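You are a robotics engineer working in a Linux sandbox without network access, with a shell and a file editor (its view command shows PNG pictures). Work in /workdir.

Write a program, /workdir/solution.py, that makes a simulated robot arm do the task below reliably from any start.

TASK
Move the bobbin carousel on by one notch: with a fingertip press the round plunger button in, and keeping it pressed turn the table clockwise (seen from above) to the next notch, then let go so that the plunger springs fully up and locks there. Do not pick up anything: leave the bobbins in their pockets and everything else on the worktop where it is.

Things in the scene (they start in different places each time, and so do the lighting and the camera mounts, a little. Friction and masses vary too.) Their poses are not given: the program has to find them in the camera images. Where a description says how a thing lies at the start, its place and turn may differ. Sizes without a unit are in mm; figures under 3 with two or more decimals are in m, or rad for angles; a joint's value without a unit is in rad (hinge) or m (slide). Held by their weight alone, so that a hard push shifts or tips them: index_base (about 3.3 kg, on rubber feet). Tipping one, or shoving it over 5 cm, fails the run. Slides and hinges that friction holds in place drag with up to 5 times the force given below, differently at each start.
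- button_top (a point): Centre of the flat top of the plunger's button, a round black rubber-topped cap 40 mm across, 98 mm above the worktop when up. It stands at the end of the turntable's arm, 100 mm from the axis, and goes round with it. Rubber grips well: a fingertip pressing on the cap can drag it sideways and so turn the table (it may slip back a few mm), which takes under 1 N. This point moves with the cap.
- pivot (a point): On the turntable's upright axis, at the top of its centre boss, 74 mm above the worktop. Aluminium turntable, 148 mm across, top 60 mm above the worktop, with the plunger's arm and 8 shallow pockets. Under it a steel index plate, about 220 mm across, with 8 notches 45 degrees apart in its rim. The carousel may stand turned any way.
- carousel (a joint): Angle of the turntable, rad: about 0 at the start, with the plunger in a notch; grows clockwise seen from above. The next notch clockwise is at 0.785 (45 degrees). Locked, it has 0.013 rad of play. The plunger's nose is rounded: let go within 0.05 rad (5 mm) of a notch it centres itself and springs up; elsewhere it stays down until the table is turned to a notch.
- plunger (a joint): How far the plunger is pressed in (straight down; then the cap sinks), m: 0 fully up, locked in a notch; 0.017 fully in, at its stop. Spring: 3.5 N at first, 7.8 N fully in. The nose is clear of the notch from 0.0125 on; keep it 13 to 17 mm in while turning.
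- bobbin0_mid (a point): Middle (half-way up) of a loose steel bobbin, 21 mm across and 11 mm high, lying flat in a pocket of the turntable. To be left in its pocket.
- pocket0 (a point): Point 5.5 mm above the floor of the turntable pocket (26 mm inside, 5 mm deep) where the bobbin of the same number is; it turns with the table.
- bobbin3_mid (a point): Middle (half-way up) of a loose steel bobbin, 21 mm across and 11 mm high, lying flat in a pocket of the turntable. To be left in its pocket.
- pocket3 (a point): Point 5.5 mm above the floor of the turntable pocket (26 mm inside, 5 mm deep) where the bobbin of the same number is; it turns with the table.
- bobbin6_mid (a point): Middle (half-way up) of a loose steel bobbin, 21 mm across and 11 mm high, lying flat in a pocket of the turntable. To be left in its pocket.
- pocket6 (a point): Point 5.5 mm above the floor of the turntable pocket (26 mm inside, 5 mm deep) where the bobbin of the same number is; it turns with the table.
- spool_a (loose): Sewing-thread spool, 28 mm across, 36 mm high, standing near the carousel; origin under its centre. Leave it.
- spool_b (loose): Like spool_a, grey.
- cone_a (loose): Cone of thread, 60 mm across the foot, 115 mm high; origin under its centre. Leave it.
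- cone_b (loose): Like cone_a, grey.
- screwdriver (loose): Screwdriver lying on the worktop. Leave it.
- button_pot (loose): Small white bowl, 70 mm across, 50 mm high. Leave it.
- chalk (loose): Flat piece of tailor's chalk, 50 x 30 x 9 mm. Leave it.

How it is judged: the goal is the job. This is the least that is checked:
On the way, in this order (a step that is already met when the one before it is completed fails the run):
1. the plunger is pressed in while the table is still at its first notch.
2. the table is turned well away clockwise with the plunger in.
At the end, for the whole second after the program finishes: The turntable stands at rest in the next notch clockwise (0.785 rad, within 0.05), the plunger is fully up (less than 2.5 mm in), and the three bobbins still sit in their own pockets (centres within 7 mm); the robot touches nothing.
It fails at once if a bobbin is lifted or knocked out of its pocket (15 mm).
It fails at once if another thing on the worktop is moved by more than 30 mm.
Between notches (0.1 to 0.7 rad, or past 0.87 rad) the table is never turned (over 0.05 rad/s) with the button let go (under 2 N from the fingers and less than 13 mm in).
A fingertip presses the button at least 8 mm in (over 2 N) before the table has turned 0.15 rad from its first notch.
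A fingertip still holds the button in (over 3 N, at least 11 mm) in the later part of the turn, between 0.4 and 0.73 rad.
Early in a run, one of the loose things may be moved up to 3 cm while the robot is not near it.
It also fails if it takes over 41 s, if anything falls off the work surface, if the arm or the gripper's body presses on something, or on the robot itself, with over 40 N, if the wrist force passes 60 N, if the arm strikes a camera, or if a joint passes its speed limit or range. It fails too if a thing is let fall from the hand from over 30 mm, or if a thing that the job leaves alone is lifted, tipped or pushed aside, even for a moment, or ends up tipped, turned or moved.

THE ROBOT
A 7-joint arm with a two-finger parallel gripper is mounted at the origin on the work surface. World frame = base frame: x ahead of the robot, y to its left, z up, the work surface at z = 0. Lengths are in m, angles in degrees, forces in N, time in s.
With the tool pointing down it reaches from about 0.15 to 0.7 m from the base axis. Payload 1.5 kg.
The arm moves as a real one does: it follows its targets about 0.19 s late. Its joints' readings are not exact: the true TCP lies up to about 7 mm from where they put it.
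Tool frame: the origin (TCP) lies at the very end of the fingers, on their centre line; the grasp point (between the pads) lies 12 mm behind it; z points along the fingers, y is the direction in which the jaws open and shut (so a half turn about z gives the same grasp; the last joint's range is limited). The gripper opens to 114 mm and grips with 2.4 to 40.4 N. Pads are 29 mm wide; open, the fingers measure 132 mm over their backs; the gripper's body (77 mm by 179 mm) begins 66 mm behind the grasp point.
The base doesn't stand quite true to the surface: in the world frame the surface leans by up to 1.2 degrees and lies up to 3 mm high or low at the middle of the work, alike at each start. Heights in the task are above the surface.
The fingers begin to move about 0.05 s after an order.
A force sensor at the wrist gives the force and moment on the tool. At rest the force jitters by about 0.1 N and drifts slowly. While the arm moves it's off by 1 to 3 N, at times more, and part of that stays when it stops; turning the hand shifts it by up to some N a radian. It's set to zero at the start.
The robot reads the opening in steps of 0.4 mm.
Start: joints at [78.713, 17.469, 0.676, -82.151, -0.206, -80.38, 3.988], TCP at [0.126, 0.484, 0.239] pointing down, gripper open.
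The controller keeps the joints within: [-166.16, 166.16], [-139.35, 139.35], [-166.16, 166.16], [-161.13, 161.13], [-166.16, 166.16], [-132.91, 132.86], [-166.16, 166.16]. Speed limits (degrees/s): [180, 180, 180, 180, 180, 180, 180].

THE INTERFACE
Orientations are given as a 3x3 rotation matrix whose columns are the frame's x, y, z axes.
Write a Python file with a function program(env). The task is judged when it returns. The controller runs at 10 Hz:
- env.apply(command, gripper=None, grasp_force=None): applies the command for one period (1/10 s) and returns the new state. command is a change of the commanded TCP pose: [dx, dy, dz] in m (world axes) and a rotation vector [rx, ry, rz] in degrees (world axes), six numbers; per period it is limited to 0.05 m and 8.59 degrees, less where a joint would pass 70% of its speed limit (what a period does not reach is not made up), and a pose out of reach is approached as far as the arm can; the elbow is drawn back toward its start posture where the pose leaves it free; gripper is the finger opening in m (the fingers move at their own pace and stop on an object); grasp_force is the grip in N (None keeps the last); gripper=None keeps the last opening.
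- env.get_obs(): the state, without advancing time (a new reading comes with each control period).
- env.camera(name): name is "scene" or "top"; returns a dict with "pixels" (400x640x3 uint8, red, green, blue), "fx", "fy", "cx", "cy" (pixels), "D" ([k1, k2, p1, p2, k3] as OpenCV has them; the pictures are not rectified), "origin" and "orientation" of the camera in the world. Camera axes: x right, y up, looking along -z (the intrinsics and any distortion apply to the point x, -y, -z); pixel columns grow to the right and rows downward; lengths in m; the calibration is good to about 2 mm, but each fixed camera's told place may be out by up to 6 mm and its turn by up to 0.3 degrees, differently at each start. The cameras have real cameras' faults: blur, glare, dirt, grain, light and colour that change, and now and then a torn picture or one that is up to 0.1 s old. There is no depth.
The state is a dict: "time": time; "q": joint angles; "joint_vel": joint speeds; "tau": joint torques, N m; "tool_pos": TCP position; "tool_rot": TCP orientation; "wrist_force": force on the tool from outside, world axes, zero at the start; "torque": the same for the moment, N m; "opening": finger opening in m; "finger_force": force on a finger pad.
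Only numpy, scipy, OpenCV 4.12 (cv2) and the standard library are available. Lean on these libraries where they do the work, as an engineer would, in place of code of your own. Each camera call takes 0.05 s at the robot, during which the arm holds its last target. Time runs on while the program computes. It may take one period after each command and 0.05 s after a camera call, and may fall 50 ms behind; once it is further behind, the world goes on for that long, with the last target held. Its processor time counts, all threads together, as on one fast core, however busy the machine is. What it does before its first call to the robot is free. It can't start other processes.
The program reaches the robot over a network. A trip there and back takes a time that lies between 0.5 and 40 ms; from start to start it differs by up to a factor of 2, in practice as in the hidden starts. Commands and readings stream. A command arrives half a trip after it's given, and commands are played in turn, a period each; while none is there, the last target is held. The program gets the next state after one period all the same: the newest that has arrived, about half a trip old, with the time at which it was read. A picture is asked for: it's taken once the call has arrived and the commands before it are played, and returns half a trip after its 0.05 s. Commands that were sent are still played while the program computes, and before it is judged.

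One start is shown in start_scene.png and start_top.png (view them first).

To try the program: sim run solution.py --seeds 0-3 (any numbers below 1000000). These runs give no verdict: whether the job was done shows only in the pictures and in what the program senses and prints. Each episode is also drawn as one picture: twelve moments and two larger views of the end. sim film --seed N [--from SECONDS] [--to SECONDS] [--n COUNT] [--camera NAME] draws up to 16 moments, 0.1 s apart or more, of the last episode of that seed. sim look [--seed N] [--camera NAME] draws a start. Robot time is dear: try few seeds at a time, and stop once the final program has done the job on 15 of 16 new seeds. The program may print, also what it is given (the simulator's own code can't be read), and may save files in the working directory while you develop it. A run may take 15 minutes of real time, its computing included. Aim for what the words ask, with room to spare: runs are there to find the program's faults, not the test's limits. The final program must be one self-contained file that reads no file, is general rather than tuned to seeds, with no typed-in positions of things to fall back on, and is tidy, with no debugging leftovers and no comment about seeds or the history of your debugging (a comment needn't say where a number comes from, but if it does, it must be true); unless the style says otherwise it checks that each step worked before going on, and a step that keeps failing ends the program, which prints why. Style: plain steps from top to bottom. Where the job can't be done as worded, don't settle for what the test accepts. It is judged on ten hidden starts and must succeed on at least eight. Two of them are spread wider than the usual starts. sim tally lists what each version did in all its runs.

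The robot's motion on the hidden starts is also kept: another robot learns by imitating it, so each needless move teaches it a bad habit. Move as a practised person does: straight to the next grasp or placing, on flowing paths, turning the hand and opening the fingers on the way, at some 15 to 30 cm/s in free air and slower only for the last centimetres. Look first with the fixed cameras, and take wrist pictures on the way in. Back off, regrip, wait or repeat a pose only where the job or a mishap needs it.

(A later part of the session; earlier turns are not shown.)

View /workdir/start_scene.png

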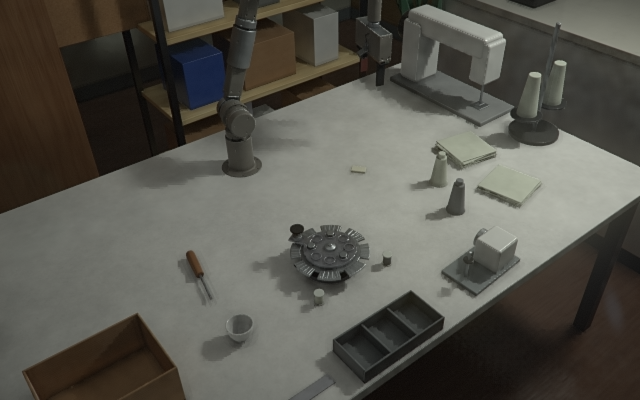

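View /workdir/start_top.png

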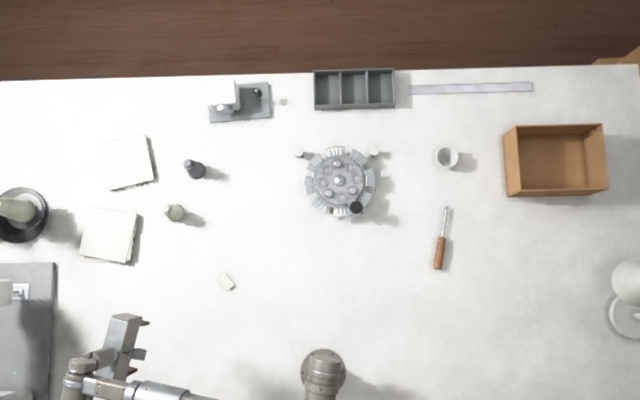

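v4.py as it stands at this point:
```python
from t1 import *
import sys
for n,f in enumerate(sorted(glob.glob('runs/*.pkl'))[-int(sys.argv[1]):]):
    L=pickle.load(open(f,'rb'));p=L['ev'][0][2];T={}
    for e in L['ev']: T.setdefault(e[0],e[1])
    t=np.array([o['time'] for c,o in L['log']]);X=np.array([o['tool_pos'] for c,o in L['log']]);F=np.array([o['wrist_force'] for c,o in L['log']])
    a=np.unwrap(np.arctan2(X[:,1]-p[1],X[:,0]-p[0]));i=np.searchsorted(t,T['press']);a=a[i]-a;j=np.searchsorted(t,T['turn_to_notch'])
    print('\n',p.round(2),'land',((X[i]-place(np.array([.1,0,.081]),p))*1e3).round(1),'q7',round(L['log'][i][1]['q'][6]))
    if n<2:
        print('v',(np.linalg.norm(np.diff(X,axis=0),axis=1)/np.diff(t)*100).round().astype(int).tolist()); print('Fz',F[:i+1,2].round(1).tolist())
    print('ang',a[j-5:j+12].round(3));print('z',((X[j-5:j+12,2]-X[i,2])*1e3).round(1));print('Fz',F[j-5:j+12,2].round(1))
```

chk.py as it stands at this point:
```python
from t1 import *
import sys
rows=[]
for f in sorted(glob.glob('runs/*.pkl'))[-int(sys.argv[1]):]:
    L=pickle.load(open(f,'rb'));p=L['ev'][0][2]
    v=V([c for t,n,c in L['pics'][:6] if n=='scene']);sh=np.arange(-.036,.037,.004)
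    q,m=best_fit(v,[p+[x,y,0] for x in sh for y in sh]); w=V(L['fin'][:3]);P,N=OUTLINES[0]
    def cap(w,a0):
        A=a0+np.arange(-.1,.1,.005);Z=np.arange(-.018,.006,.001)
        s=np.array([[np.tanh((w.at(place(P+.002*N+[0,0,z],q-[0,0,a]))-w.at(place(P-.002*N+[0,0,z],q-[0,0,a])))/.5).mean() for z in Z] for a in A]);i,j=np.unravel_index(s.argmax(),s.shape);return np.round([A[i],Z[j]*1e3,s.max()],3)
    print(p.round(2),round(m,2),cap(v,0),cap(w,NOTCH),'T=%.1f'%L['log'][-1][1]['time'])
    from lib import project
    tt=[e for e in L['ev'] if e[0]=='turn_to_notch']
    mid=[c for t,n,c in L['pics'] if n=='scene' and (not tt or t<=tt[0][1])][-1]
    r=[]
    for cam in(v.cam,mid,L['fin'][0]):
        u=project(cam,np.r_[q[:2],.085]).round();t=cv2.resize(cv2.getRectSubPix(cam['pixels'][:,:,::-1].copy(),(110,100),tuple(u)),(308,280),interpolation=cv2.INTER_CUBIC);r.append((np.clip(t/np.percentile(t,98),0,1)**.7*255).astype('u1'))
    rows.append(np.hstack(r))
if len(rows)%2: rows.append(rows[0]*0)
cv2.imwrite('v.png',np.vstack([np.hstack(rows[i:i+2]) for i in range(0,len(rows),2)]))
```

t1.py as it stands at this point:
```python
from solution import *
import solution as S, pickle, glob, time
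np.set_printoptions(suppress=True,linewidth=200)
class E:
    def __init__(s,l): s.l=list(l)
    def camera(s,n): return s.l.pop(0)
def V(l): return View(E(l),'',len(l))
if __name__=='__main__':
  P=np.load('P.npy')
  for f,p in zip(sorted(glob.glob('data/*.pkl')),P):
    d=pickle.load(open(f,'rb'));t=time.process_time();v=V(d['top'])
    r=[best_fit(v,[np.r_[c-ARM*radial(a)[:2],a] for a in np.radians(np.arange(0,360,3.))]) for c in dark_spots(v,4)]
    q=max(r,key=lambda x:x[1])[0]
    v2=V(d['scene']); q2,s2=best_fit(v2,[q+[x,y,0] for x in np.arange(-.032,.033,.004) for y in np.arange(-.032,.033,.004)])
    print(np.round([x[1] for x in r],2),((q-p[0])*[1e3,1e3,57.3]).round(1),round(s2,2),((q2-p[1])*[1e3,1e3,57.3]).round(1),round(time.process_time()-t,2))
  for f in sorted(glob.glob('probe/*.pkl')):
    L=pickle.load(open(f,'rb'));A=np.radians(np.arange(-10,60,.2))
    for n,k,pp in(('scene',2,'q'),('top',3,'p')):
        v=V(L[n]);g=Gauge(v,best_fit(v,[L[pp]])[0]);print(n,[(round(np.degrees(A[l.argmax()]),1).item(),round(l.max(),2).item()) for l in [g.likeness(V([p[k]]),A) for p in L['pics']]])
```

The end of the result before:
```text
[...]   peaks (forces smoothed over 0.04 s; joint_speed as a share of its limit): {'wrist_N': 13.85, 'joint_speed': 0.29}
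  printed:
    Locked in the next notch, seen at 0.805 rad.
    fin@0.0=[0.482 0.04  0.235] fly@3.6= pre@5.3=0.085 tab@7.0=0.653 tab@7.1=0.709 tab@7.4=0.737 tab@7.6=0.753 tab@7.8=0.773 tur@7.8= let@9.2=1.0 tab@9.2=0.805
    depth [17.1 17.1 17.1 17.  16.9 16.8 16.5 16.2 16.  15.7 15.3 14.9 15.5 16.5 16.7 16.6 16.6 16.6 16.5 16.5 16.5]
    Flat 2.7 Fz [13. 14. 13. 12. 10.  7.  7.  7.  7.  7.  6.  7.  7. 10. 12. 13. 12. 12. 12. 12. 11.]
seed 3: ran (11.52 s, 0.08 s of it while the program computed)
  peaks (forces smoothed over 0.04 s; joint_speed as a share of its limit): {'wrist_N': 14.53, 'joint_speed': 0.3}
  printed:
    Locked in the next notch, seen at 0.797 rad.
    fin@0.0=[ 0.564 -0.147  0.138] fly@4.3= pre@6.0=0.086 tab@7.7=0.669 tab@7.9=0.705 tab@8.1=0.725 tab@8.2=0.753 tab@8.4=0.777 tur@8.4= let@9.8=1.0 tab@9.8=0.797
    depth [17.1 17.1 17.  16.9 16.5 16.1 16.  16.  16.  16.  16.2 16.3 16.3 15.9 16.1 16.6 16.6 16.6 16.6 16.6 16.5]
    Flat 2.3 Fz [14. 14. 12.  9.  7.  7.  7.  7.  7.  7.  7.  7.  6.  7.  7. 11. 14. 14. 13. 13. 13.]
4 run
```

```bash
cd /workdir; cat solution.py; sim run solution.py --seeds 200-207 | grep -v drawn
```

```text
"""Index the bobbin carousel by one notch: press the plunger, turn, let go.

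The fixed cameras find the carousel, the wrist force finds the plunger's stop,
and the pockets, followed in the pictures, tell how far the table has turned.
"""
import cv2
import numpy as np
from scipy import ndimage, optimize
from scipy.spatial.transform import Rotation

DT = 0.1
NOTCH = np.pi / 4

# The carousel, in its own frame: origin under the axis, x toward the button.
ARM, CAP_RADIUS, CAP_Z, STROKE = 0.100, 0.020, 0.098, 0.017
TABLE_RADIUS, TABLE_Z = 0.074, 0.060
PLATE_RADIUS, PLATE_Z, NOTCH_HALF_WIDTH = 0.111, 0.052, 0.010
POCKET_CIRCLE, POCKET_Z = 0.052, 0.064
NOSE_CLEAR = 0.0125                  # depth at which the plunger rests between notches
CATCH = 0.05                         # rad from a notch within which it centres itself

TOUCH_FORCE, STOP_FORCE = 2.0, 10.5  # N upward: on the spring, on the stop
JAM_FORCE = 12.0                     # N sideways: the table is not turning
HOLD_DEPTH = 0.0167                  # nearly fully in, as the arm may ride up in a turn
CLEARANCE = 0.020                    # the slow approach begins this far over the cap
FREE_SPEED, TOUCH_SPEED, STOP_SPEED = 0.28, 0.030, 0.012
RELEASE_ANGLE = NOTCH - 0.006        # the table runs on a little as the finger unloads
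RELEASE_WINDOW = 0.018
SLACK = 0.055                        # rad the arm gives before the table turns back

GOOD_MATCH = 0.42                    # edge match needed to believe a carousel pose
CLEAR_LIKENESS = 0.25                # pocket likeness at which one camera is enough
LEAST_LIKENESS = 0.05                # below this the pockets count as unseen


class StepFailed(Exception):
    """A step did not work; the message says why."""


# ---------------------------------------------------------------- geometry

def radial(angle):
    """Horizontal unit vector(s) at the given heading(s)."""
    return np.stack([np.cos(angle), np.sin(angle), np.zeros_like(angle)], -1)


def place(points, pose):
    """Carousel-frame points in the world, for a pose (x, y, heading)."""
    c, s = np.cos(pose[2]), np.sin(pose[2])
    return points @ np.array([[c, s, 0], [-s, c, 0], [0, 0, 1]]) + [pose[0], pose[1], 0]


def outlines():
    """Edge points and their normals for the cap, table, plate rim and notch sides."""
    def circle(centre, radius, degrees):
        normals = radial(np.radians(degrees))
        return centre + radius * normals, normals

    teeth = np.add.outer(np.arange(0, 360, 45), np.arange(9, 37, 3)).ravel()
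    angle, side, reach = (a.ravel() for a in np.meshgrid(
        NOTCH * np.arange(1, 8), [-1, 1], [0.097, 0.101, 0.105]))
    across = side[:, None] * radial(angle + np.pi / 2)
    sides = reach[:, None] * radial(angle) + NOTCH_HALF_WIDTH * across + [0, 0, PLATE_Z]
    return [circle([ARM, 0, CAP_Z], CAP_RADIUS, np.arange(0, 360, 10)),
            circle([0, 0, TABLE_Z], TABLE_RADIUS, np.arange(20, 341, 4)),
            circle([0, 0, PLATE_Z], PLATE_RADIUS, teeth),
            (sides, across)]


OUTLINES = outlines()


# ------------------------------------------------------------------ vision

class View:
    """Log-brightness picture from a fixed camera, read at points in the world."""

    def __init__(self, env, name, frames=1):
        shots = [env.camera(name) for _ in range(frames)]
        greys = [cv2.cvtColor(s["pixels"].astype(np.float32), cv2.COLOR_RGB2GRAY) for s in shots]
        self.image = np.log(np.median(greys, axis=0) + 5)
        self.cam = shots[0]

    def at(self, points):
        cam = self.cam
        local = (points - cam["origin"]) @ cam["orientation"] * [1, -1, -1]
        xy = local[..., :2] / local[..., 2:]
        xy *= 1 + cam["D"][0] * (xy ** 2).sum(-1, keepdims=True)
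        return ndimage.map_coordinates(
            self.image, [xy[..., 1] * cam["fy"] + cam["cy"], xy[..., 0] * cam["fx"] + cam["cx"]],
            order=1, mode="nearest")


def match(view, poses):
    """How well the picture's edges agree with the carousel at each pose, up to 1."""
    scores = []
    for points, normals in OUTLINES:
        pairs = np.array([points + 0.002 * normals, points - 0.002 * normals])
        grey = view.at(np.array([place(pairs, pose) for pose in poses]))
        step = grey[:, 0] - grey[:, 1]
        # The cap is darker than what is round it; metal edges may go either way.
        scores.append(np.tanh(np.abs(step) / 0.2 if scores else step / 0.5).mean(1))
    return np.average(scores, axis=0, weights=[2, 2, 2, 1])


def best_fit(view, poses):
    """Refine the best of the trial poses; returns the pose and its match."""
    start = poses[np.argmax(match(view, poses))]
    scale = np.array([0.001, 0.001, 0.01])
    fit = optimize.minimize(
        lambda x: -match(view, [start + x * scale])[0], np.zeros(3), method="Nelder-Mead",
        options={"initial_simplex": np.vstack([np.zeros(3), 2 * np.eye(3)]),
                 "xatol": 0.1, "fatol": 1e-3})
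    return start + fit.x * scale, -fit.fun


def dark_spots(view, count):
    """The places within reach that look most like the black cap."""
    cell = 0.004
    x, y = np.meshgrid(np.arange(0.15, 0.80, cell), np.arange(-0.50, 0.50, cell))
    grey = view.at(np.stack([x, y, np.full_like(x, CAP_Z)], -1))
    inside = cv2.GaussianBlur(grey, (0, 0), 0.4 * CAP_RADIUS / cell)
    around = [np.roll(inside, np.rint(1.5 * CAP_RADIUS / cell * d[:2]).astype(int), (0, 1))
              for d in radial(np.arange(12) * np.pi / 6)]
    darkness = np.sort(around, axis=0)[2] - inside
    peaks = np.flatnonzero(darkness == ndimage.maximum_filter(darkness, 9))
    peaks = peaks[np.argsort(-darkness.flat[peaks])[:count]]
    return np.c_[x.flat[peaks], y.flat[peaks]]


def find_carousel(env):
    """Returns the carousel's pose, a gauge per camera that saw it, and the scene camera's place."""
    for _ in range(3):
        top, scene = View(env, "top", 3), View(env, "scene", 3)
        top_pose, top_match = best_fit(top, [
            np.r_[cap - ARM * radial(a)[:2], a]
            for cap in dark_spots(top, 8) for a in np.radians(np.arange(0, 360, 3))])
        shifts = np.arange(-0.036, 0.037, 0.004)
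        scene_pose, scene_match = best_fit(
            scene, [top_pose + [dx, dy, 0] for dx in shifts for dy in shifts])
        if max(top_match, (top_match + scene_match) / 2) > GOOD_MATCH:
            break
    else:
        raise StepFailed("the carousel was not found in the pictures")

    pose, gauges = top_pose, {}
    if scene_match > GOOD_MATCH:
        # The oblique camera is as good as the top one across its line of sight, poor along it.
        sight = np.r_[top_pose[:2] - scene.cam["origin"][:2], 0]
        sight /= np.linalg.norm(sight)
        gap = scene_pose - top_pose
        pose = top_pose + 0.5 * gap - 0.35 * (gap @ sight) * sight
        gauges["scene"] = Gauge(scene, scene_pose)
    gauges["top"] = Gauge(top, top_pose)
    return pose, gauges, scene.cam["origin"]


class Gauge:
    """Tells the table's angle in one camera by following its eight pockets.

    Pockets and bobbins are round, so each looks the same wherever it is carried.
    """

    def __init__(self, view, pose):
        self.pose = pose
        x, y = np.mgrid[-0.018:0.0181:0.002, -0.018:0.0181:0.002]
        self.patch = np.stack([x, y, np.full_like(x, POCKET_Z)], -1)[np.hypot(x, y) < 0.0175]
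        # Orthonormal basis of smooth shading over a patch, which is discounted.
        self.shading = np.linalg.qr(np.c_[np.ones(len(self.patch)), self.patch[:, :2]])[0]
        self.start = self.pockets(view, np.zeros(1))[0]

    def pockets(self, view, angles):
        headings = self.pose[2] - angles[:, None] + NOTCH * (np.arange(8) + 0.5)
        centres = POCKET_CIRCLE * radial(headings) + [*self.pose[:2], 0]
        grey = view.at(centres[:, :, None] + self.patch)
        grey -= grey @ self.shading @ self.shading.T
        return grey / (np.linalg.norm(grey, axis=-1, keepdims=True) + 1e-6)

    def likeness(self, view, angles):
        """Likeness to the start picture at each angle; hidden pockets count for little."""
        correlation = (self.pockets(view, angles) * self.start).sum(-1)
        return (np.maximum(correlation, 0) ** 3).mean(1)


def table_angle(env, gauges):
    """The table's clockwise angle, once it is near the next notch."""
    angles = NOTCH + np.arange(-0.30, 0.30, 0.004)
    for _ in range(3):
        likeness = 0
        for name, gauge in gauges.items():
            likeness = likeness + gauge.likeness(View(env, name), angles)
            if likeness.max() > CLEAR_LIKENESS:
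                break
        if likeness.max() > LEAST_LIKENESS:
            return angles[likeness.argmax()]
    raise StepFailed("the turntable's pockets cannot be seen")


# ------------------------------------------------------------------ motion

class Hand:
    """The closed hand, pointing down; keeps the commanded pose and the last state."""

    def __init__(self, env):
        self.env = env
        self.state = env.get_obs()
        self.pos = np.array(self.state["tool_pos"])
        self.rot = np.array(self.state["tool_rot"])
        self.yaw = np.arctan2(self.rot[1, 0], self.rot[0, 0])

    def move(self, pos, yaw):
        """Command a pose for one period."""
        rot = np.column_stack([radial(yaw), radial(yaw - np.pi / 2), [0, 0, -1]])
        turn = Rotation.from_matrix(rot @ self.rot.T).as_rotvec(degrees=True)
        self.state = self.env.apply(np.r_[pos - self.pos, turn], gripper=0.0)
        self.pos, self.rot, self.yaw = pos, rot, yaw

    def rise(self, dz):
        self.move(self.pos + [0, 0, dz], self.yaw)

    def swing(self, pivot, angle, dz=0.0):
        """One period clockwise round an upright axis, turning the hand alike."""
        arm = Rotation.from_euler("z", -angle).apply(self.pos - pivot)
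        self.move(pivot + arm + [0, 0, dz], self.yaw - angle)

    @property
    def height(self):
        return self.state["tool_pos"][2]

    @property
    def lift(self):
        """Upward force on the fingertip, with the sensor's offset still in it."""
        return self.state["wrist_force"][2]


def ease(t):
    """Smooth step from 0 to 1."""
    return t * t * (3 - 2 * t)


def fly_to(hand, goal, yaw):
    """One curve that stays high over the worktop and ends going straight down, slowly."""
    start, start_yaw = hand.pos, hand.yaw
    over = np.r_[goal[:2], start[2]]
    t = np.linspace(0, 1, 400)[:, None]
    path = np.c_[start[:2] + (over - start)[:2] * (1 - (1 - t) ** 3),
                 start[2] + (goal - over)[2] * t ** 4]
    along = np.r_[0, np.cumsum(np.linalg.norm(np.diff(path, axis=0), axis=1))]
    done = speed = 0.0
    while done < along[-1]:
        left = along[-1] - done
        speed = min(FREE_SPEED, speed + 0.7 * DT, TOUCH_SPEED + 2.5 * left,
                    np.sqrt(TOUCH_SPEED ** 2 + 0.7 * left))
        done += speed * DT
        hand.move(np.array([np.interp(done, along, axis) for axis in path.T]),
                  start_yaw + (yaw - start_yaw) * ease(min(1.0, 1.1 * done / along[-1])))


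def press(hand, travel):
    """Push the button down to its stop, `travel` below first touch; returns the stop's height."""
    free, touch = [hand.lift], None
    while hand.pos[2] > CAP_Z - STROKE - 0.020:
        near_stop = touch is not None and touch - hand.pos[2] > travel - 0.004
        hand.rise(-(STOP_SPEED if near_stop else TOUCH_SPEED) * DT)
        force = hand.lift - np.median(free[-5:])
        if touch is None and force < TOUCH_FORCE:
            free.append(hand.lift)
        elif force < TOUCH_FORCE / 2:
            touch = None
        elif touch is None:
            touch = hand.height
        elif force > STOP_FORCE and touch - hand.height > travel - 0.004:
            return hand.height
        elif force > 2 * STOP_FORCE:
            if touch - hand.height > travel - 0.007:   # the first touch was felt late
                return hand.height
            raise StepFailed("the fingertip met something that does not give like the button")
    raise StepFailed("the fingertip did not find the button")


def turn_to_notch(env, hand, gauges, pivot, stop, angle):
    """With the button held in, carry the table from `angle` to the notch."""
    hold = stop + STROKE - HOLD_DEPTH

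    def swing(step):
        on_stop = hand.lift > STOP_FORCE
        hand.swing(pivot, step, 0.0001 if on_stop else 0.25 * (hold - hand.height))
        if np.hypot(*hand.state["wrist_force"][:2]) > JAM_FORCE:
            raise StepFailed("the table does not turn")

    hand.rise(hold - hand.pos[2])

    # Most of the way in one sweep, which runs out at a creep.
    sweep = NOTCH - 0.03 - angle
    steps = [0.0]
    if sweep > 0.1:
        t = np.linspace(0, 0.95, int(6 + 15 * sweep))
        steps = list(sweep * np.diff(ease(t)) / ease(t[-1]))
        for step in steps:
            swing(step)

    # The arm gives and the rubber slips, so the last millimetres go by sight.
    direction = 1
    for _ in range(30):
        error = RELEASE_ANGLE - table_angle(env, gauges)
        under_way = steps[-1] + 0.5 * sum(steps[-2:-1])
        if max(abs(error), abs(error - under_way)) < RELEASE_WINDOW:
            return
        steps.append(np.clip(0.6 * (error - under_way), -0.025, 0.025))
        reverse = direction * error < -RELEASE_WINDOW
        if reverse:
            direction = -direction
        swing(steps[-1] + (direction * SLACK if reverse else 0.0))
    raise StepFailed("the table does not follow the fingertip to the notch")


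def let_go(hand, stop):
    """Lift off the button; returns whether it followed the fingertip up."""
    pushes = []
    while hand.pos[2] < stop + STROKE + CLEARANCE + 0.015:
        hand.rise((0.04 if hand.height < stop + STROKE - 0.004 else 0.10) * DT)
        if STROKE - NOSE_CLEAR + 0.003 < hand.height - stop < STROKE:
            pushes.append(hand.lift)
    for dz in (0.005, 0.002, 0.0):
        hand.rise(dz)
    return max(pushes, default=hand.lift) - hand.lift > TOUCH_FORCE


# -------------------------------------------------------------------- task

def index_carousel(env, hand):
    # 1. Find the carousel and its button.
    pose, gauges, eye = find_carousel(env)
    axis = np.r_[pose[:2], 0]
    button = place(np.array([ARM, 0, CAP_Z]), pose)

    # 2. Close the hand on the way to the button. Its yaw is such that the turn ends
    #    with its narrow side to the scene camera, where it hides the fewest pockets.
    yaw = np.arctan2(eye[1] - axis[1], eye[0] - axis[0]) + np.pi / 2 + NOTCH
    yaw = hand.yaw + (yaw - hand.yaw + np.pi / 2) % np.pi - np.pi / 2
    fly_to(hand, button + [0, 0, CLEARANCE], yaw)

    angle, travel = 0.0, STROKE
    for _ in range(3):
        # 3. Press the plunger in.
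        stop = press(hand, travel)

        # 4. Turn the table. The axis is shifted as the commands are from the readings.
        pivot = axis + (hand.pos - hand.state["tool_pos"]) * [1, 1, 0]
        turn_to_notch(env, hand, gauges, pivot, stop, angle)

        # 5. Let go, and check that the plunger has locked in the new notch.
        sprang_up = let_go(hand, stop)
        angle = table_angle(env, gauges)
        if sprang_up and abs(angle - NOTCH) < CATCH:
            print(f"Locked in the next notch, seen at {angle:.3f} rad.")
            return
        travel = STROKE if sprang_up else STROKE - NOSE_CLEAR
    raise StepFailed("the plunger does not lock in the next notch")


def program(env):
    hand = Hand(env)
    try:
        index_carousel(env, hand)
    except StepFailed as why:
        print(f"Stopped: {why}.")
        while hand.pos[2] < CAP_Z + 2 * CLEARANCE:
            hand.rise(0.05 * DT)
seed 200: ran (10.62 s, 0.1 s of it while the program computed)
  peaks (forces smoothed over 0.04 s; joint_speed as a share of its limit): {'wrist_N': 14.79, 'joint_speed': 0.32}
  printed:
    Locked in the next notch, seen at 0.789 rad.
seed 201: ran (10.52 s, 0.1 s of it while the program computed)
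  peaks (forces smoothed over 0.04 s; joint_speed as a share of its limit): {'wrist_N': 13.57, 'joint_speed': 0.27}
  printed:
    Locked in the next notch, seen at 0.797 rad.
seed 202: ran (10.97 s, 0.09 s of it while the program computed)
  peaks (forces smoothed over 0.04 s; joint_speed as a share of its limit): {'wrist_N': 14.25, 'joint_speed': 0.27}
  printed:
    Locked in the next notch, seen at 0.777 rad.
seed 203: ran (14.58 s, 0.1 s of it while the program computed)
  peaks (forces smoothed over 0.04 s; joint_speed as a share of its limit): {'wrist_N': 15.14, 'joint_speed': 0.28}
  printed:
    Locked in the next notch, seen at 0.789 rad.
seed 204: ran (9.9 s, 0.09 s of it while the program computed)
  peaks (forces smoothed over 0.04 s; joint_speed as a share of its limit): {'wrist_N': 14.52, 'joint_speed': 0.29}
  printed:
    Locked in the next notch, seen at 0.789 rad.
seed 205: ran (10.35 s, 0.08 s of it while the program computed)
  peaks (forces smoothed over 0.04 s; joint_speed as a share of its limit): {'wrist_N': 18.56, 'joint_speed': 0.34}
  printed:
    Locked in the next notch, seen at 0.789 rad.
seed 206: ran (10.26 s, 0.07 s of it while the program computed)
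  peaks (forces smoothed over 0.04 s; joint_speed as a share of its limit): {'wrist_N': 14.71, 'joint_speed': 0.26}
  printed:
    Locked in the next notch, seen at 0.793 rad.
seed 207: ran (9.7 s, 0.11 s of it while the program computed)
  peaks (forces smoothed over 0.04 s; joint_speed as a share of its limit): {'wrist_N': 14.11, 'joint_speed': 0.29}
  printed:
    Locked in the next notch, seen at 0.789 rad.
8 run
```

```bash
cd /workdir; sim run dbg.py --seeds 203 | grep -v drawn; python3 v4.py 1; python3 chk.py 1
```

View /workdir/v.png

```text
seed 203: ran (14.94 s, 0.1 s of it while the program computed)
  peaks (forces smoothed over 0.04 s; joint_speed as a share of its limit): {'wrist_N': 15.14, 'joint_speed': 0.28}
  printed:
    Locked in the next notch, seen at 0.789 rad.
    fin@0.0=[0.594 0.075 4.611] fly@3.9= pre@5.6=0.085 tab@7.3=0.725 tab@7.4=0.761 tur@7.4= let@8.7=0.0 tab@8.7=0.789 pre@11.8=0.085 tab@11.9=0.781 tur@11.9= let@13.2=1.0 tab@13.2=0.789
    depth [17.1 17.1 17.  16.9 17.  17.  17.  17.  17.  17.  17.  17.  17.  17.  17.1 17.  16.9 16.7]
    Flat 2.7 Fz [14. 14. 11. 10. 10. 10. 10. 10.  9.  8.  8.  8.  7.  7.  7.  6.  7.  7.]
1 run

 [0.59 0.08 4.61] land [ 3.9 -2.2  4.1] q7 -92
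v [2, 10, 17, 22, 26, 27, 28, 28, 28, 28, 28, 28, 28, 28, 28, 28, 28, 28, 28, 28, 29, 28, 28, 28, 28, 29, 24, 19, 17, 13, 12, 9, 7, 4, 3, 3, 3, 3, 3, 3, 2, 3, 3, 3, 2, 1, 1, 1, 1, 1, 1, 0, 0, 1, 2, 3, 4, 5, 6, 6, 7, 7, 7, 6, 6, 5, 4, 3, 1, 1, 3, 3, 4, 5, 6, 7, 11, 10, 8, 5, 2, 0, 2, 2, 3, 4, 4, 4, 3, 3, 3, 3, 3, 3, 3, 3, 3, 2, 3, 2, 2, 1, 1, 1, 1, 1, 1, 1, 1, 0, 1, 0, 1, 2, 3, 4, 4, 5, 6, 8, 10, 10, 8, 5]
Fz [-0.1, -0.1, -0.9, -0.4, 0.2, -0.2, 0.0, 0.2, 0.8, -0.1, -0.4, 0.5, 0.1, 0.7, -0.9, 1.0, -1.1, -0.1, -0.2, 0.3, 1.1, 0.3, -0.5, -0.3, -0.0, 1.0, 0.8, -0.5, -0.6, -0.1, -0.2, -0.2, -0.7, -0.3, -0.2, -0.0, 0.3, 0.2, -0.2, -0.3, -0.2, 3.7, 3.8, 4.9, 5.5, 5.7, 6.4, 6.9, 7.2, 8.5, 11.6]
ang [0.473 0.536 0.602 0.652 0.696 0.741 0.757 0.759 0.775 0.783 0.791 0.788 0.804 0.788 0.76  0.767 0.766]
z [-0.  -0.  -0.1 -0.   0.1  0.3  0.7  2.1  4.3  7.3 10.3 14.9 18.9 25.7 36.  46.1 54.4]
Fz [ 7.3  6.9  6.8  6.5  6.8  6.6  6.5  6.5  5.5  4.8  2.   2.  -1.1 -0.2  0.1  0.1  0.3]
[0.59 0.08 4.61] 0.45 [-0.005  1.     0.61 ] [ 0.83  -2.     0.723] T=13.2
```

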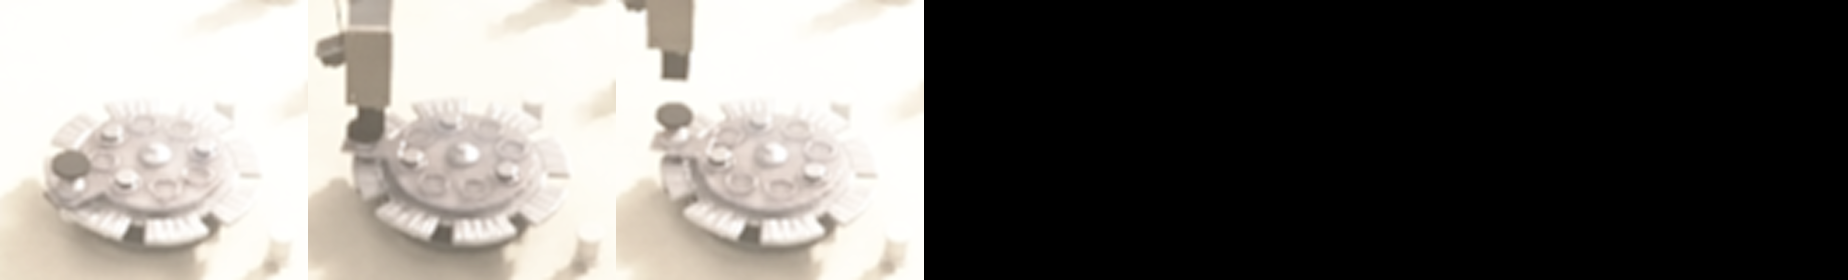

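```bash
cd /workdir; cat > v5.py <<'E'
from t1 import *
for f in sorted(glob.glob('runs/*.pkl')):
    L=pickle.load(open(f,'rb'));ev=L['ev'];p=ev[0][2]
    v=V([c for t,n,c in L['pics'][:6] if n=='scene']);sh=np.arange(-.036,.037,.004)
    q,m=best_fit(v,[p+[x,y,0] for x in sh for y in sh]);P,N=OUTLINES[0]
    for i,e in enumerate(ev):
        if e[0]=='press': stop=e[2]
        if e[0]=='let_go':
            a=ev[i+1][2];w=V([[c for t,n,c in L['pics'] if n=='scene' and t==e[1]][0]])
            s=[np.tanh((w.at(place(P+.002*N-[0,0,z],q-[0,0,a]))-w.at(place(P-.002*N-[0,0,z],q-[0,0,a])))/.5).mean() for z in(0,.004,.008,.0125)]
            o=[o for c,o in L['log'] if ev[i-1][1]<o['time']<=e[1]]
            print(e[2],round(a,3),np.round(s,2),np.round([x['wrist_force'][2]-o[-1]['wrist_force'][2] for x in o if .0075<x['tool_pos'][2]-stop<.017],1))
E
python3 v5.py
```

```text
True 0.801 [0.68 0.36 0.16 0.05] [4.5 3.5 2.6]
True 0.801 [0.75 0.41 0.18 0.06] [4.8 3.3 0.9]
True 0.793 [0.81 0.67 0.25 0.12] [4.8 2.1 1.6]
True 0.797 [0.88 0.58 0.24 0.12] [4.6 3.4 2.9]
False 0.709 [0.17 0.26 0.59 0.83] [-1.2 -0.5]
True 0.781 [0.88 0.54 0.26 0.19] [4.3 3. ]
False 0.725 [0.08 0.19 0.71 0.8 ] [-0.2  0.6]
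True 0.765 [0.85 0.7  0.32 0.18] [4.5 3.3]
True 0.793 [0.91 0.7  0.36 0.27] [4.3 2.9]
True 0.781 [0.52 0.39 0.16 0.1 ] [4.5 3.6 2.4]
True 0.773 [0.84 0.75 0.36 0.21] [4.5 3.1 2.1]
True 0.777 [0.85 0.77 0.37 0.21] [4.9 3.4 1.9]
True 0.785 [0.53 0.39 0.16 0.11] [4.8 3.7 2.4]
True 0.809 [0.79 0.68 0.27 0.14] [4.4 1.3 1.3]
True 0.773 [0.82 0.56 0.32 0.24] [3.8 1.9]
True 0.777 [0.77 0.65 0.29 0.13] [3.5 3. ]
True 0.797 [0.76 0.5  0.25 0.13] [4.3 2.2 1.2]
True 0.777 [0.71 0.61 0.31 0.2 ] [4.6 2.8]
True 0.805 [0.8  0.62 0.26 0.08] [3.4 1.3]
True 0.777 [0.71 0.62 0.3  0.19] [3.4 2.7 2.1]
True 0.797 [0.77 0.51 0.25 0.12] [5.3 4.1 2.2]
True 0.805 [0.79 0.62 0.25 0.08] [2.8 0.5 2.2]
True 0.797 [0.66 0.35 0.14 0.05] [3.8 2.9]
False 0.789 [0.65 0.31 0.18 0.12] [1.7 1.7]
True 0.789 [0.67 0.31 0.18 0.12] [4.7 3.2]
```

```bash
cd /workdir; python3 - <<'E'
s=open('solution.py').read()
def rep(a,b):
    global s
    assert a in s,a
    s=s.replace(a,b)
a=s.index("def match(");b=s.index("def best_fit")
s=s[:a]+'''def edge_steps(view, points, normals, poses):
    """Rise in brightness outward across each edge point, one row per pose."""
    pairs = np.array([points + 0.002 * normals, points - 0.002 * normals])
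    grey = view.at(np.array([place(pairs, pose) for pose in poses]))
    return grey[:, 0] - grey[:, 1]


def cap_match(view, poses, depth=0.0):
    """How well a dark cap, pressed in by `depth`, shows at each pose, up to 1."""
    points, normals = CAP_OUTLINE
    return np.tanh(edge_steps(view, points - [0, 0, depth], normals, poses) / 0.5).mean(1)


def match(view, poses):
    """How well the whole carousel shows at each pose; metal may be lighter or darker."""
    metal = [np.tanh(np.abs(edge_steps(view, *outline, poses)) / 0.2).mean(1)
             for outline in METAL_OUTLINES]
    return np.average([cap_match(view, poses), *metal], axis=0, weights=[2, 2, 2, 1])


'''+s[b:]
rep("OUTLINES = outlines()","CAP_OUTLINE, *METAL_OUTLINES = outlines()")
rep("GOOD_MATCH = 0.42                    # edge match needed to believe a carousel pose\n","GOOD_MATCH = 0.38                    # edge match needed to believe a carousel pose\nLEAST_MATCH = 0.30                   # below this the scene camera is not used\n")
rep("if max(top_match, (top_match + scene_match) / 2) > GOOD_MATCH:","if max(top_match, (top_match + scene_match) / 2) > GOOD_MATCH:")
rep("if scene_match > GOOD_MATCH:","if scene_match > LEAST_MATCH:")
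rep('''"""Returns the carousel's pose, a gauge per camera that saw it, and the scene camera's place."""''','''"""Returns the carousel's pose, the angle gauges and the scene camera's place."""''')
rep('''cannot be seen")
''','''cannot be seen")


def cap_seen_up(env, gauges, angle):
    """Whether the scene camera shows the cap at its full height, with the table at `angle`."""
    if "scene" not in gauges:
        return False
    view, poses = View(env, "scene"), [gauges["scene"].pose - [0, 0, angle]]
    return cap_match(view, poses)[0] > cap_match(view, poses, NOSE_CLEAR)[0] + 0.15
''')
rep('''        sprang_up = let_go(hand, stop)
        angle = table_angle(env, gauges)
''','''        felt_rising = let_go(hand, stop)
        angle = table_angle(env, gauges)
        sprang_up = felt_rising or cap_seen_up(env, gauges, angle)
''')
rep("returns whether it followed the fingertip up","returns whether it was felt following the fingertip up")
open('solution.py','w').write(s)
E
sed -i 's/OUTLINES\[0\]/CAP_OUTLINE/' chk.py; sim run solution.py --seeds 203,300-307 | grep -v drawn
```

```text
seed 203: ran (10.12 s, 0.1 s of it while the program computed)
  peaks (forces smoothed over 0.04 s; joint_speed as a share of its limit): {'wrist_N': 14.04, 'joint_speed': 0.28}
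  printed:
    Locked in the next notch, seen at 0.789 rad.
seed 300: ran (10.28 s, 0.08 s of it while the program computed)
  peaks (forces smoothed over 0.04 s; joint_speed as a share of its limit): {'wrist_N': 15.19, 'joint_speed': 0.33}
  printed:
    Locked in the next notch, seen at 0.805 rad.
seed 301: ran (9.52 s, 0.08 s of it while the program computed)
  peaks (forces smoothed over 0.04 s; joint_speed as a share of its limit): {'wrist_N': 16.43, 'joint_speed': 0.32}
  printed:
    Locked in the next notch, seen at 0.777 rad.
seed 302: ran (11.04 s, 0.08 s of it while the program computed)
  peaks (forces smoothed over 0.04 s; joint_speed as a share of its limit): {'wrist_N': 14.19, 'joint_speed': 0.29}
  printed:
    Locked in the next notch, seen at 0.785 rad.
seed 303: ran (10.53 s, 0.09 s of it while the program computed)
  peaks (forces smoothed over 0.04 s; joint_speed as a share of its limit): {'wrist_N': 12.89, 'joint_speed': 0.27}
  printed:
    Locked in the next notch, seen at 0.793 rad.
seed 304: ran (9.63 s, 0.09 s of it while the program computed)
  peaks (forces smoothed over 0.04 s; joint_speed as a share of its limit): {'wrist_N': 15.5, 'joint_speed': 0.27}
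  printed:
    Locked in the next notch, seen at 0.805 rad.
seed 305: ran (10.43 s, 0.08 s of it while the program computed)
  peaks (forces smoothed over 0.04 s; joint_speed as a share of its limit): {'wrist_N': 13.99, 'joint_speed': 0.3}
  printed:
    Locked in the next notch, seen at 0.793 rad.
seed 306: ran (9.62 s, 0.09 s of it while the program computed)
  peaks (forces smoothed over 0.04 s; joint_speed as a share of its limit): {'wrist_N': 15.44, 'joint_speed': 0.32}
  printed:
    Locked in the next notch, seen at 0.769 rad.
seed 307: ran (10.02 s, 0.1 s of it while the program computed)
  peaks (forces smoothed over 0.04 s; joint_speed as a share of its limit): {'wrist_N': 18.55, 'joint_speed': 0.3}
  printed:
    Locked in the next notch, seen at 0.773 rad.
9 run
```

```bash
cd /workdir; sim run solution.py --seeds 308-315 | grep -v drawn; sim tally | tail -4; python3 - <<'E'
import glob,cv2,numpy as np
r=[]
for s in range(300,316):
    im=cv2.imread(glob.glob('pics/film_*_%d.png'%s)[0])
    a=cv2.resize(im[85:195,85:245],(240,165),interpolation=cv2.INTER_CUBIC); b=cv2.resize(im[85+450:195+450,985:1145],(240,165),interpolation=cv2.INTER_CUBIC)
    c=cv2.resize(im[675+165:675+345,600+200:600+460],(480,332),interpolation=cv2.INTER_CUBIC)
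    r.append(np.vstack([np.hstack([a,b]),c]))
cv2.imwrite('v.png',np.vstack([np.hstack(r[i:i+4]) for i in range(0,16,4)]))
E
```

View /workdir/v.png

```text
seed 308: ran (10.92 s, 0.08 s of it while the program computed)
  peaks (forces smoothed over 0.04 s; joint_speed as a share of its limit): {'wrist_N': 15.44, 'joint_speed': 0.3}
  printed:
    Locked in the next notch, seen at 0.793 rad.
seed 309: ran (11.74 s, 0.1 s of it while the program computed)
  peaks (forces smoothed over 0.04 s; joint_speed as a share of its limit): {'wrist_N': 15.25, 'joint_speed': 0.31}
  printed:
    Locked in the next notch, seen at 0.781 rad.
seed 310: ran (9.83 s, 0.1 s of it while the program computed)
  peaks (forces smoothed over 0.04 s; joint_speed as a share of its limit): {'wrist_N': 13.62, 'joint_speed': 0.29}
  printed:
    Locked in the next notch, seen at 0.785 rad.
seed 311: ran (11.12 s, 0.1 s of it while the program computed)
  peaks (forces smoothed over 0.04 s; joint_speed as a share of its limit): {'wrist_N': 14.11, 'joint_speed': 0.27}
  printed:
    Locked in the next notch, seen at 0.773 rad.
seed 312: ran (10.88 s, 0.08 s of it while the program computed)
  peaks (forces smoothed over 0.04 s; joint_speed as a share of its limit): {'wrist_N': 17.33, 'joint_speed': 0.34}
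  printed:
    Locked in the next notch, seen at 0.773 rad.
seed 313: ran (10.37 s, 0.09 s of it while the program computed)
  peaks (forces smoothed over 0.04 s; joint_speed as a share of its limit): {'wrist_N': 18.88, 'joint_speed': 0.36}
  printed:
    Locked in the next notch, seen at 0.797 rad.
seed 314: ran (9.62 s, 0.09 s of it while the program computed)
  peaks (forces smoothed over 0.04 s; joint_speed as a share of its limit): {'wrist_N': 12.94, 'joint_speed': 0.27}
  printed:
    Locked in the next notch, seen at 0.805 rad.
seed 315: ran (9.92 s, 0.1 s of it while the program computed)
  peaks (forces smoothed over 0.04 s; joint_speed as a share of its limit): {'wrist_N': 12.49, 'joint_speed': 0.27}
  printed:
    Locked in the next notch, seen at 0.785 rad.
8 run
version 8, dbg.py: 6 runs, on seeds 100-105; peak wrist force 17 N, highest fall 0 mm, largest shift of a thing to be left alone 0 mm
version 9, dbg.py: 5 runs, on seeds 3,101,104-105,203; peak wrist force 15 N, highest fall 0 mm, largest shift of a thing to be left alone 0 mm
version 10, solution.py: 8 runs, on seeds 200-207; peak wrist force 19 N, highest fall 0 mm, largest shift of a thing to be left alone 0 mm
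version 11, solution.py as it stands: 17 runs, on seeds 203,300-315; peak wrist force 19 N, highest fall 0 mm, largest shift of a thing to be left alone 0 mm
```

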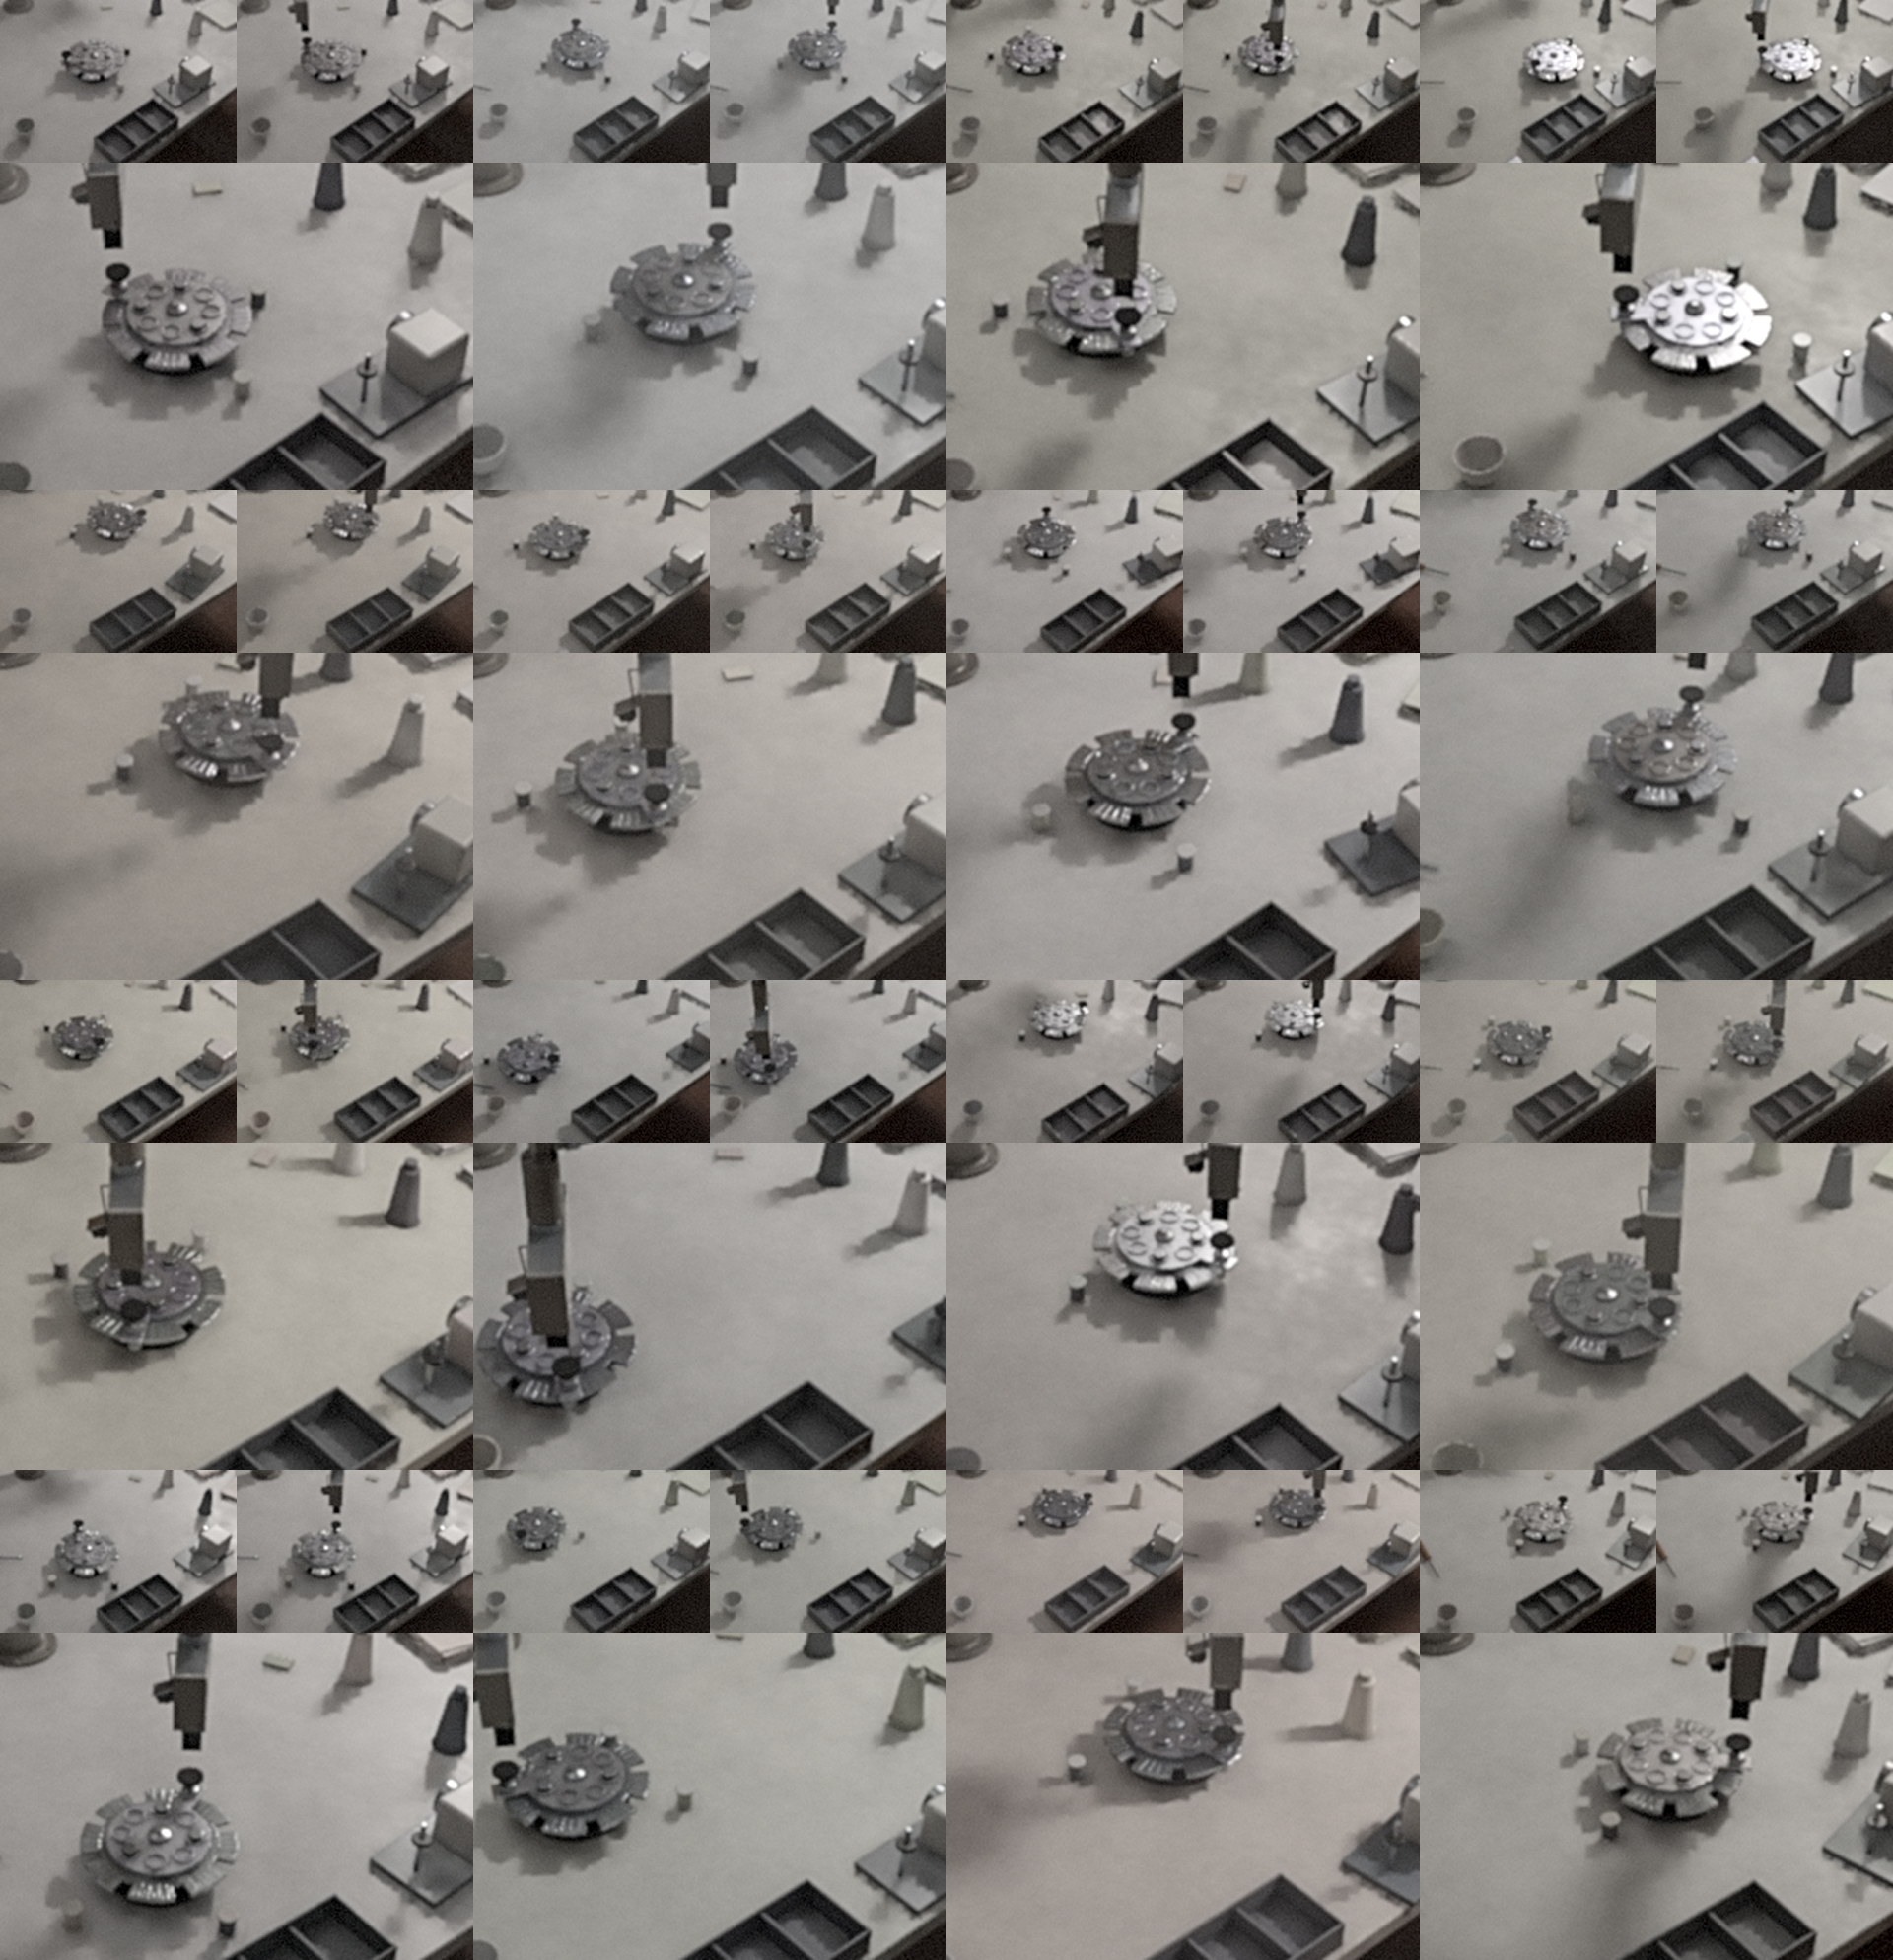

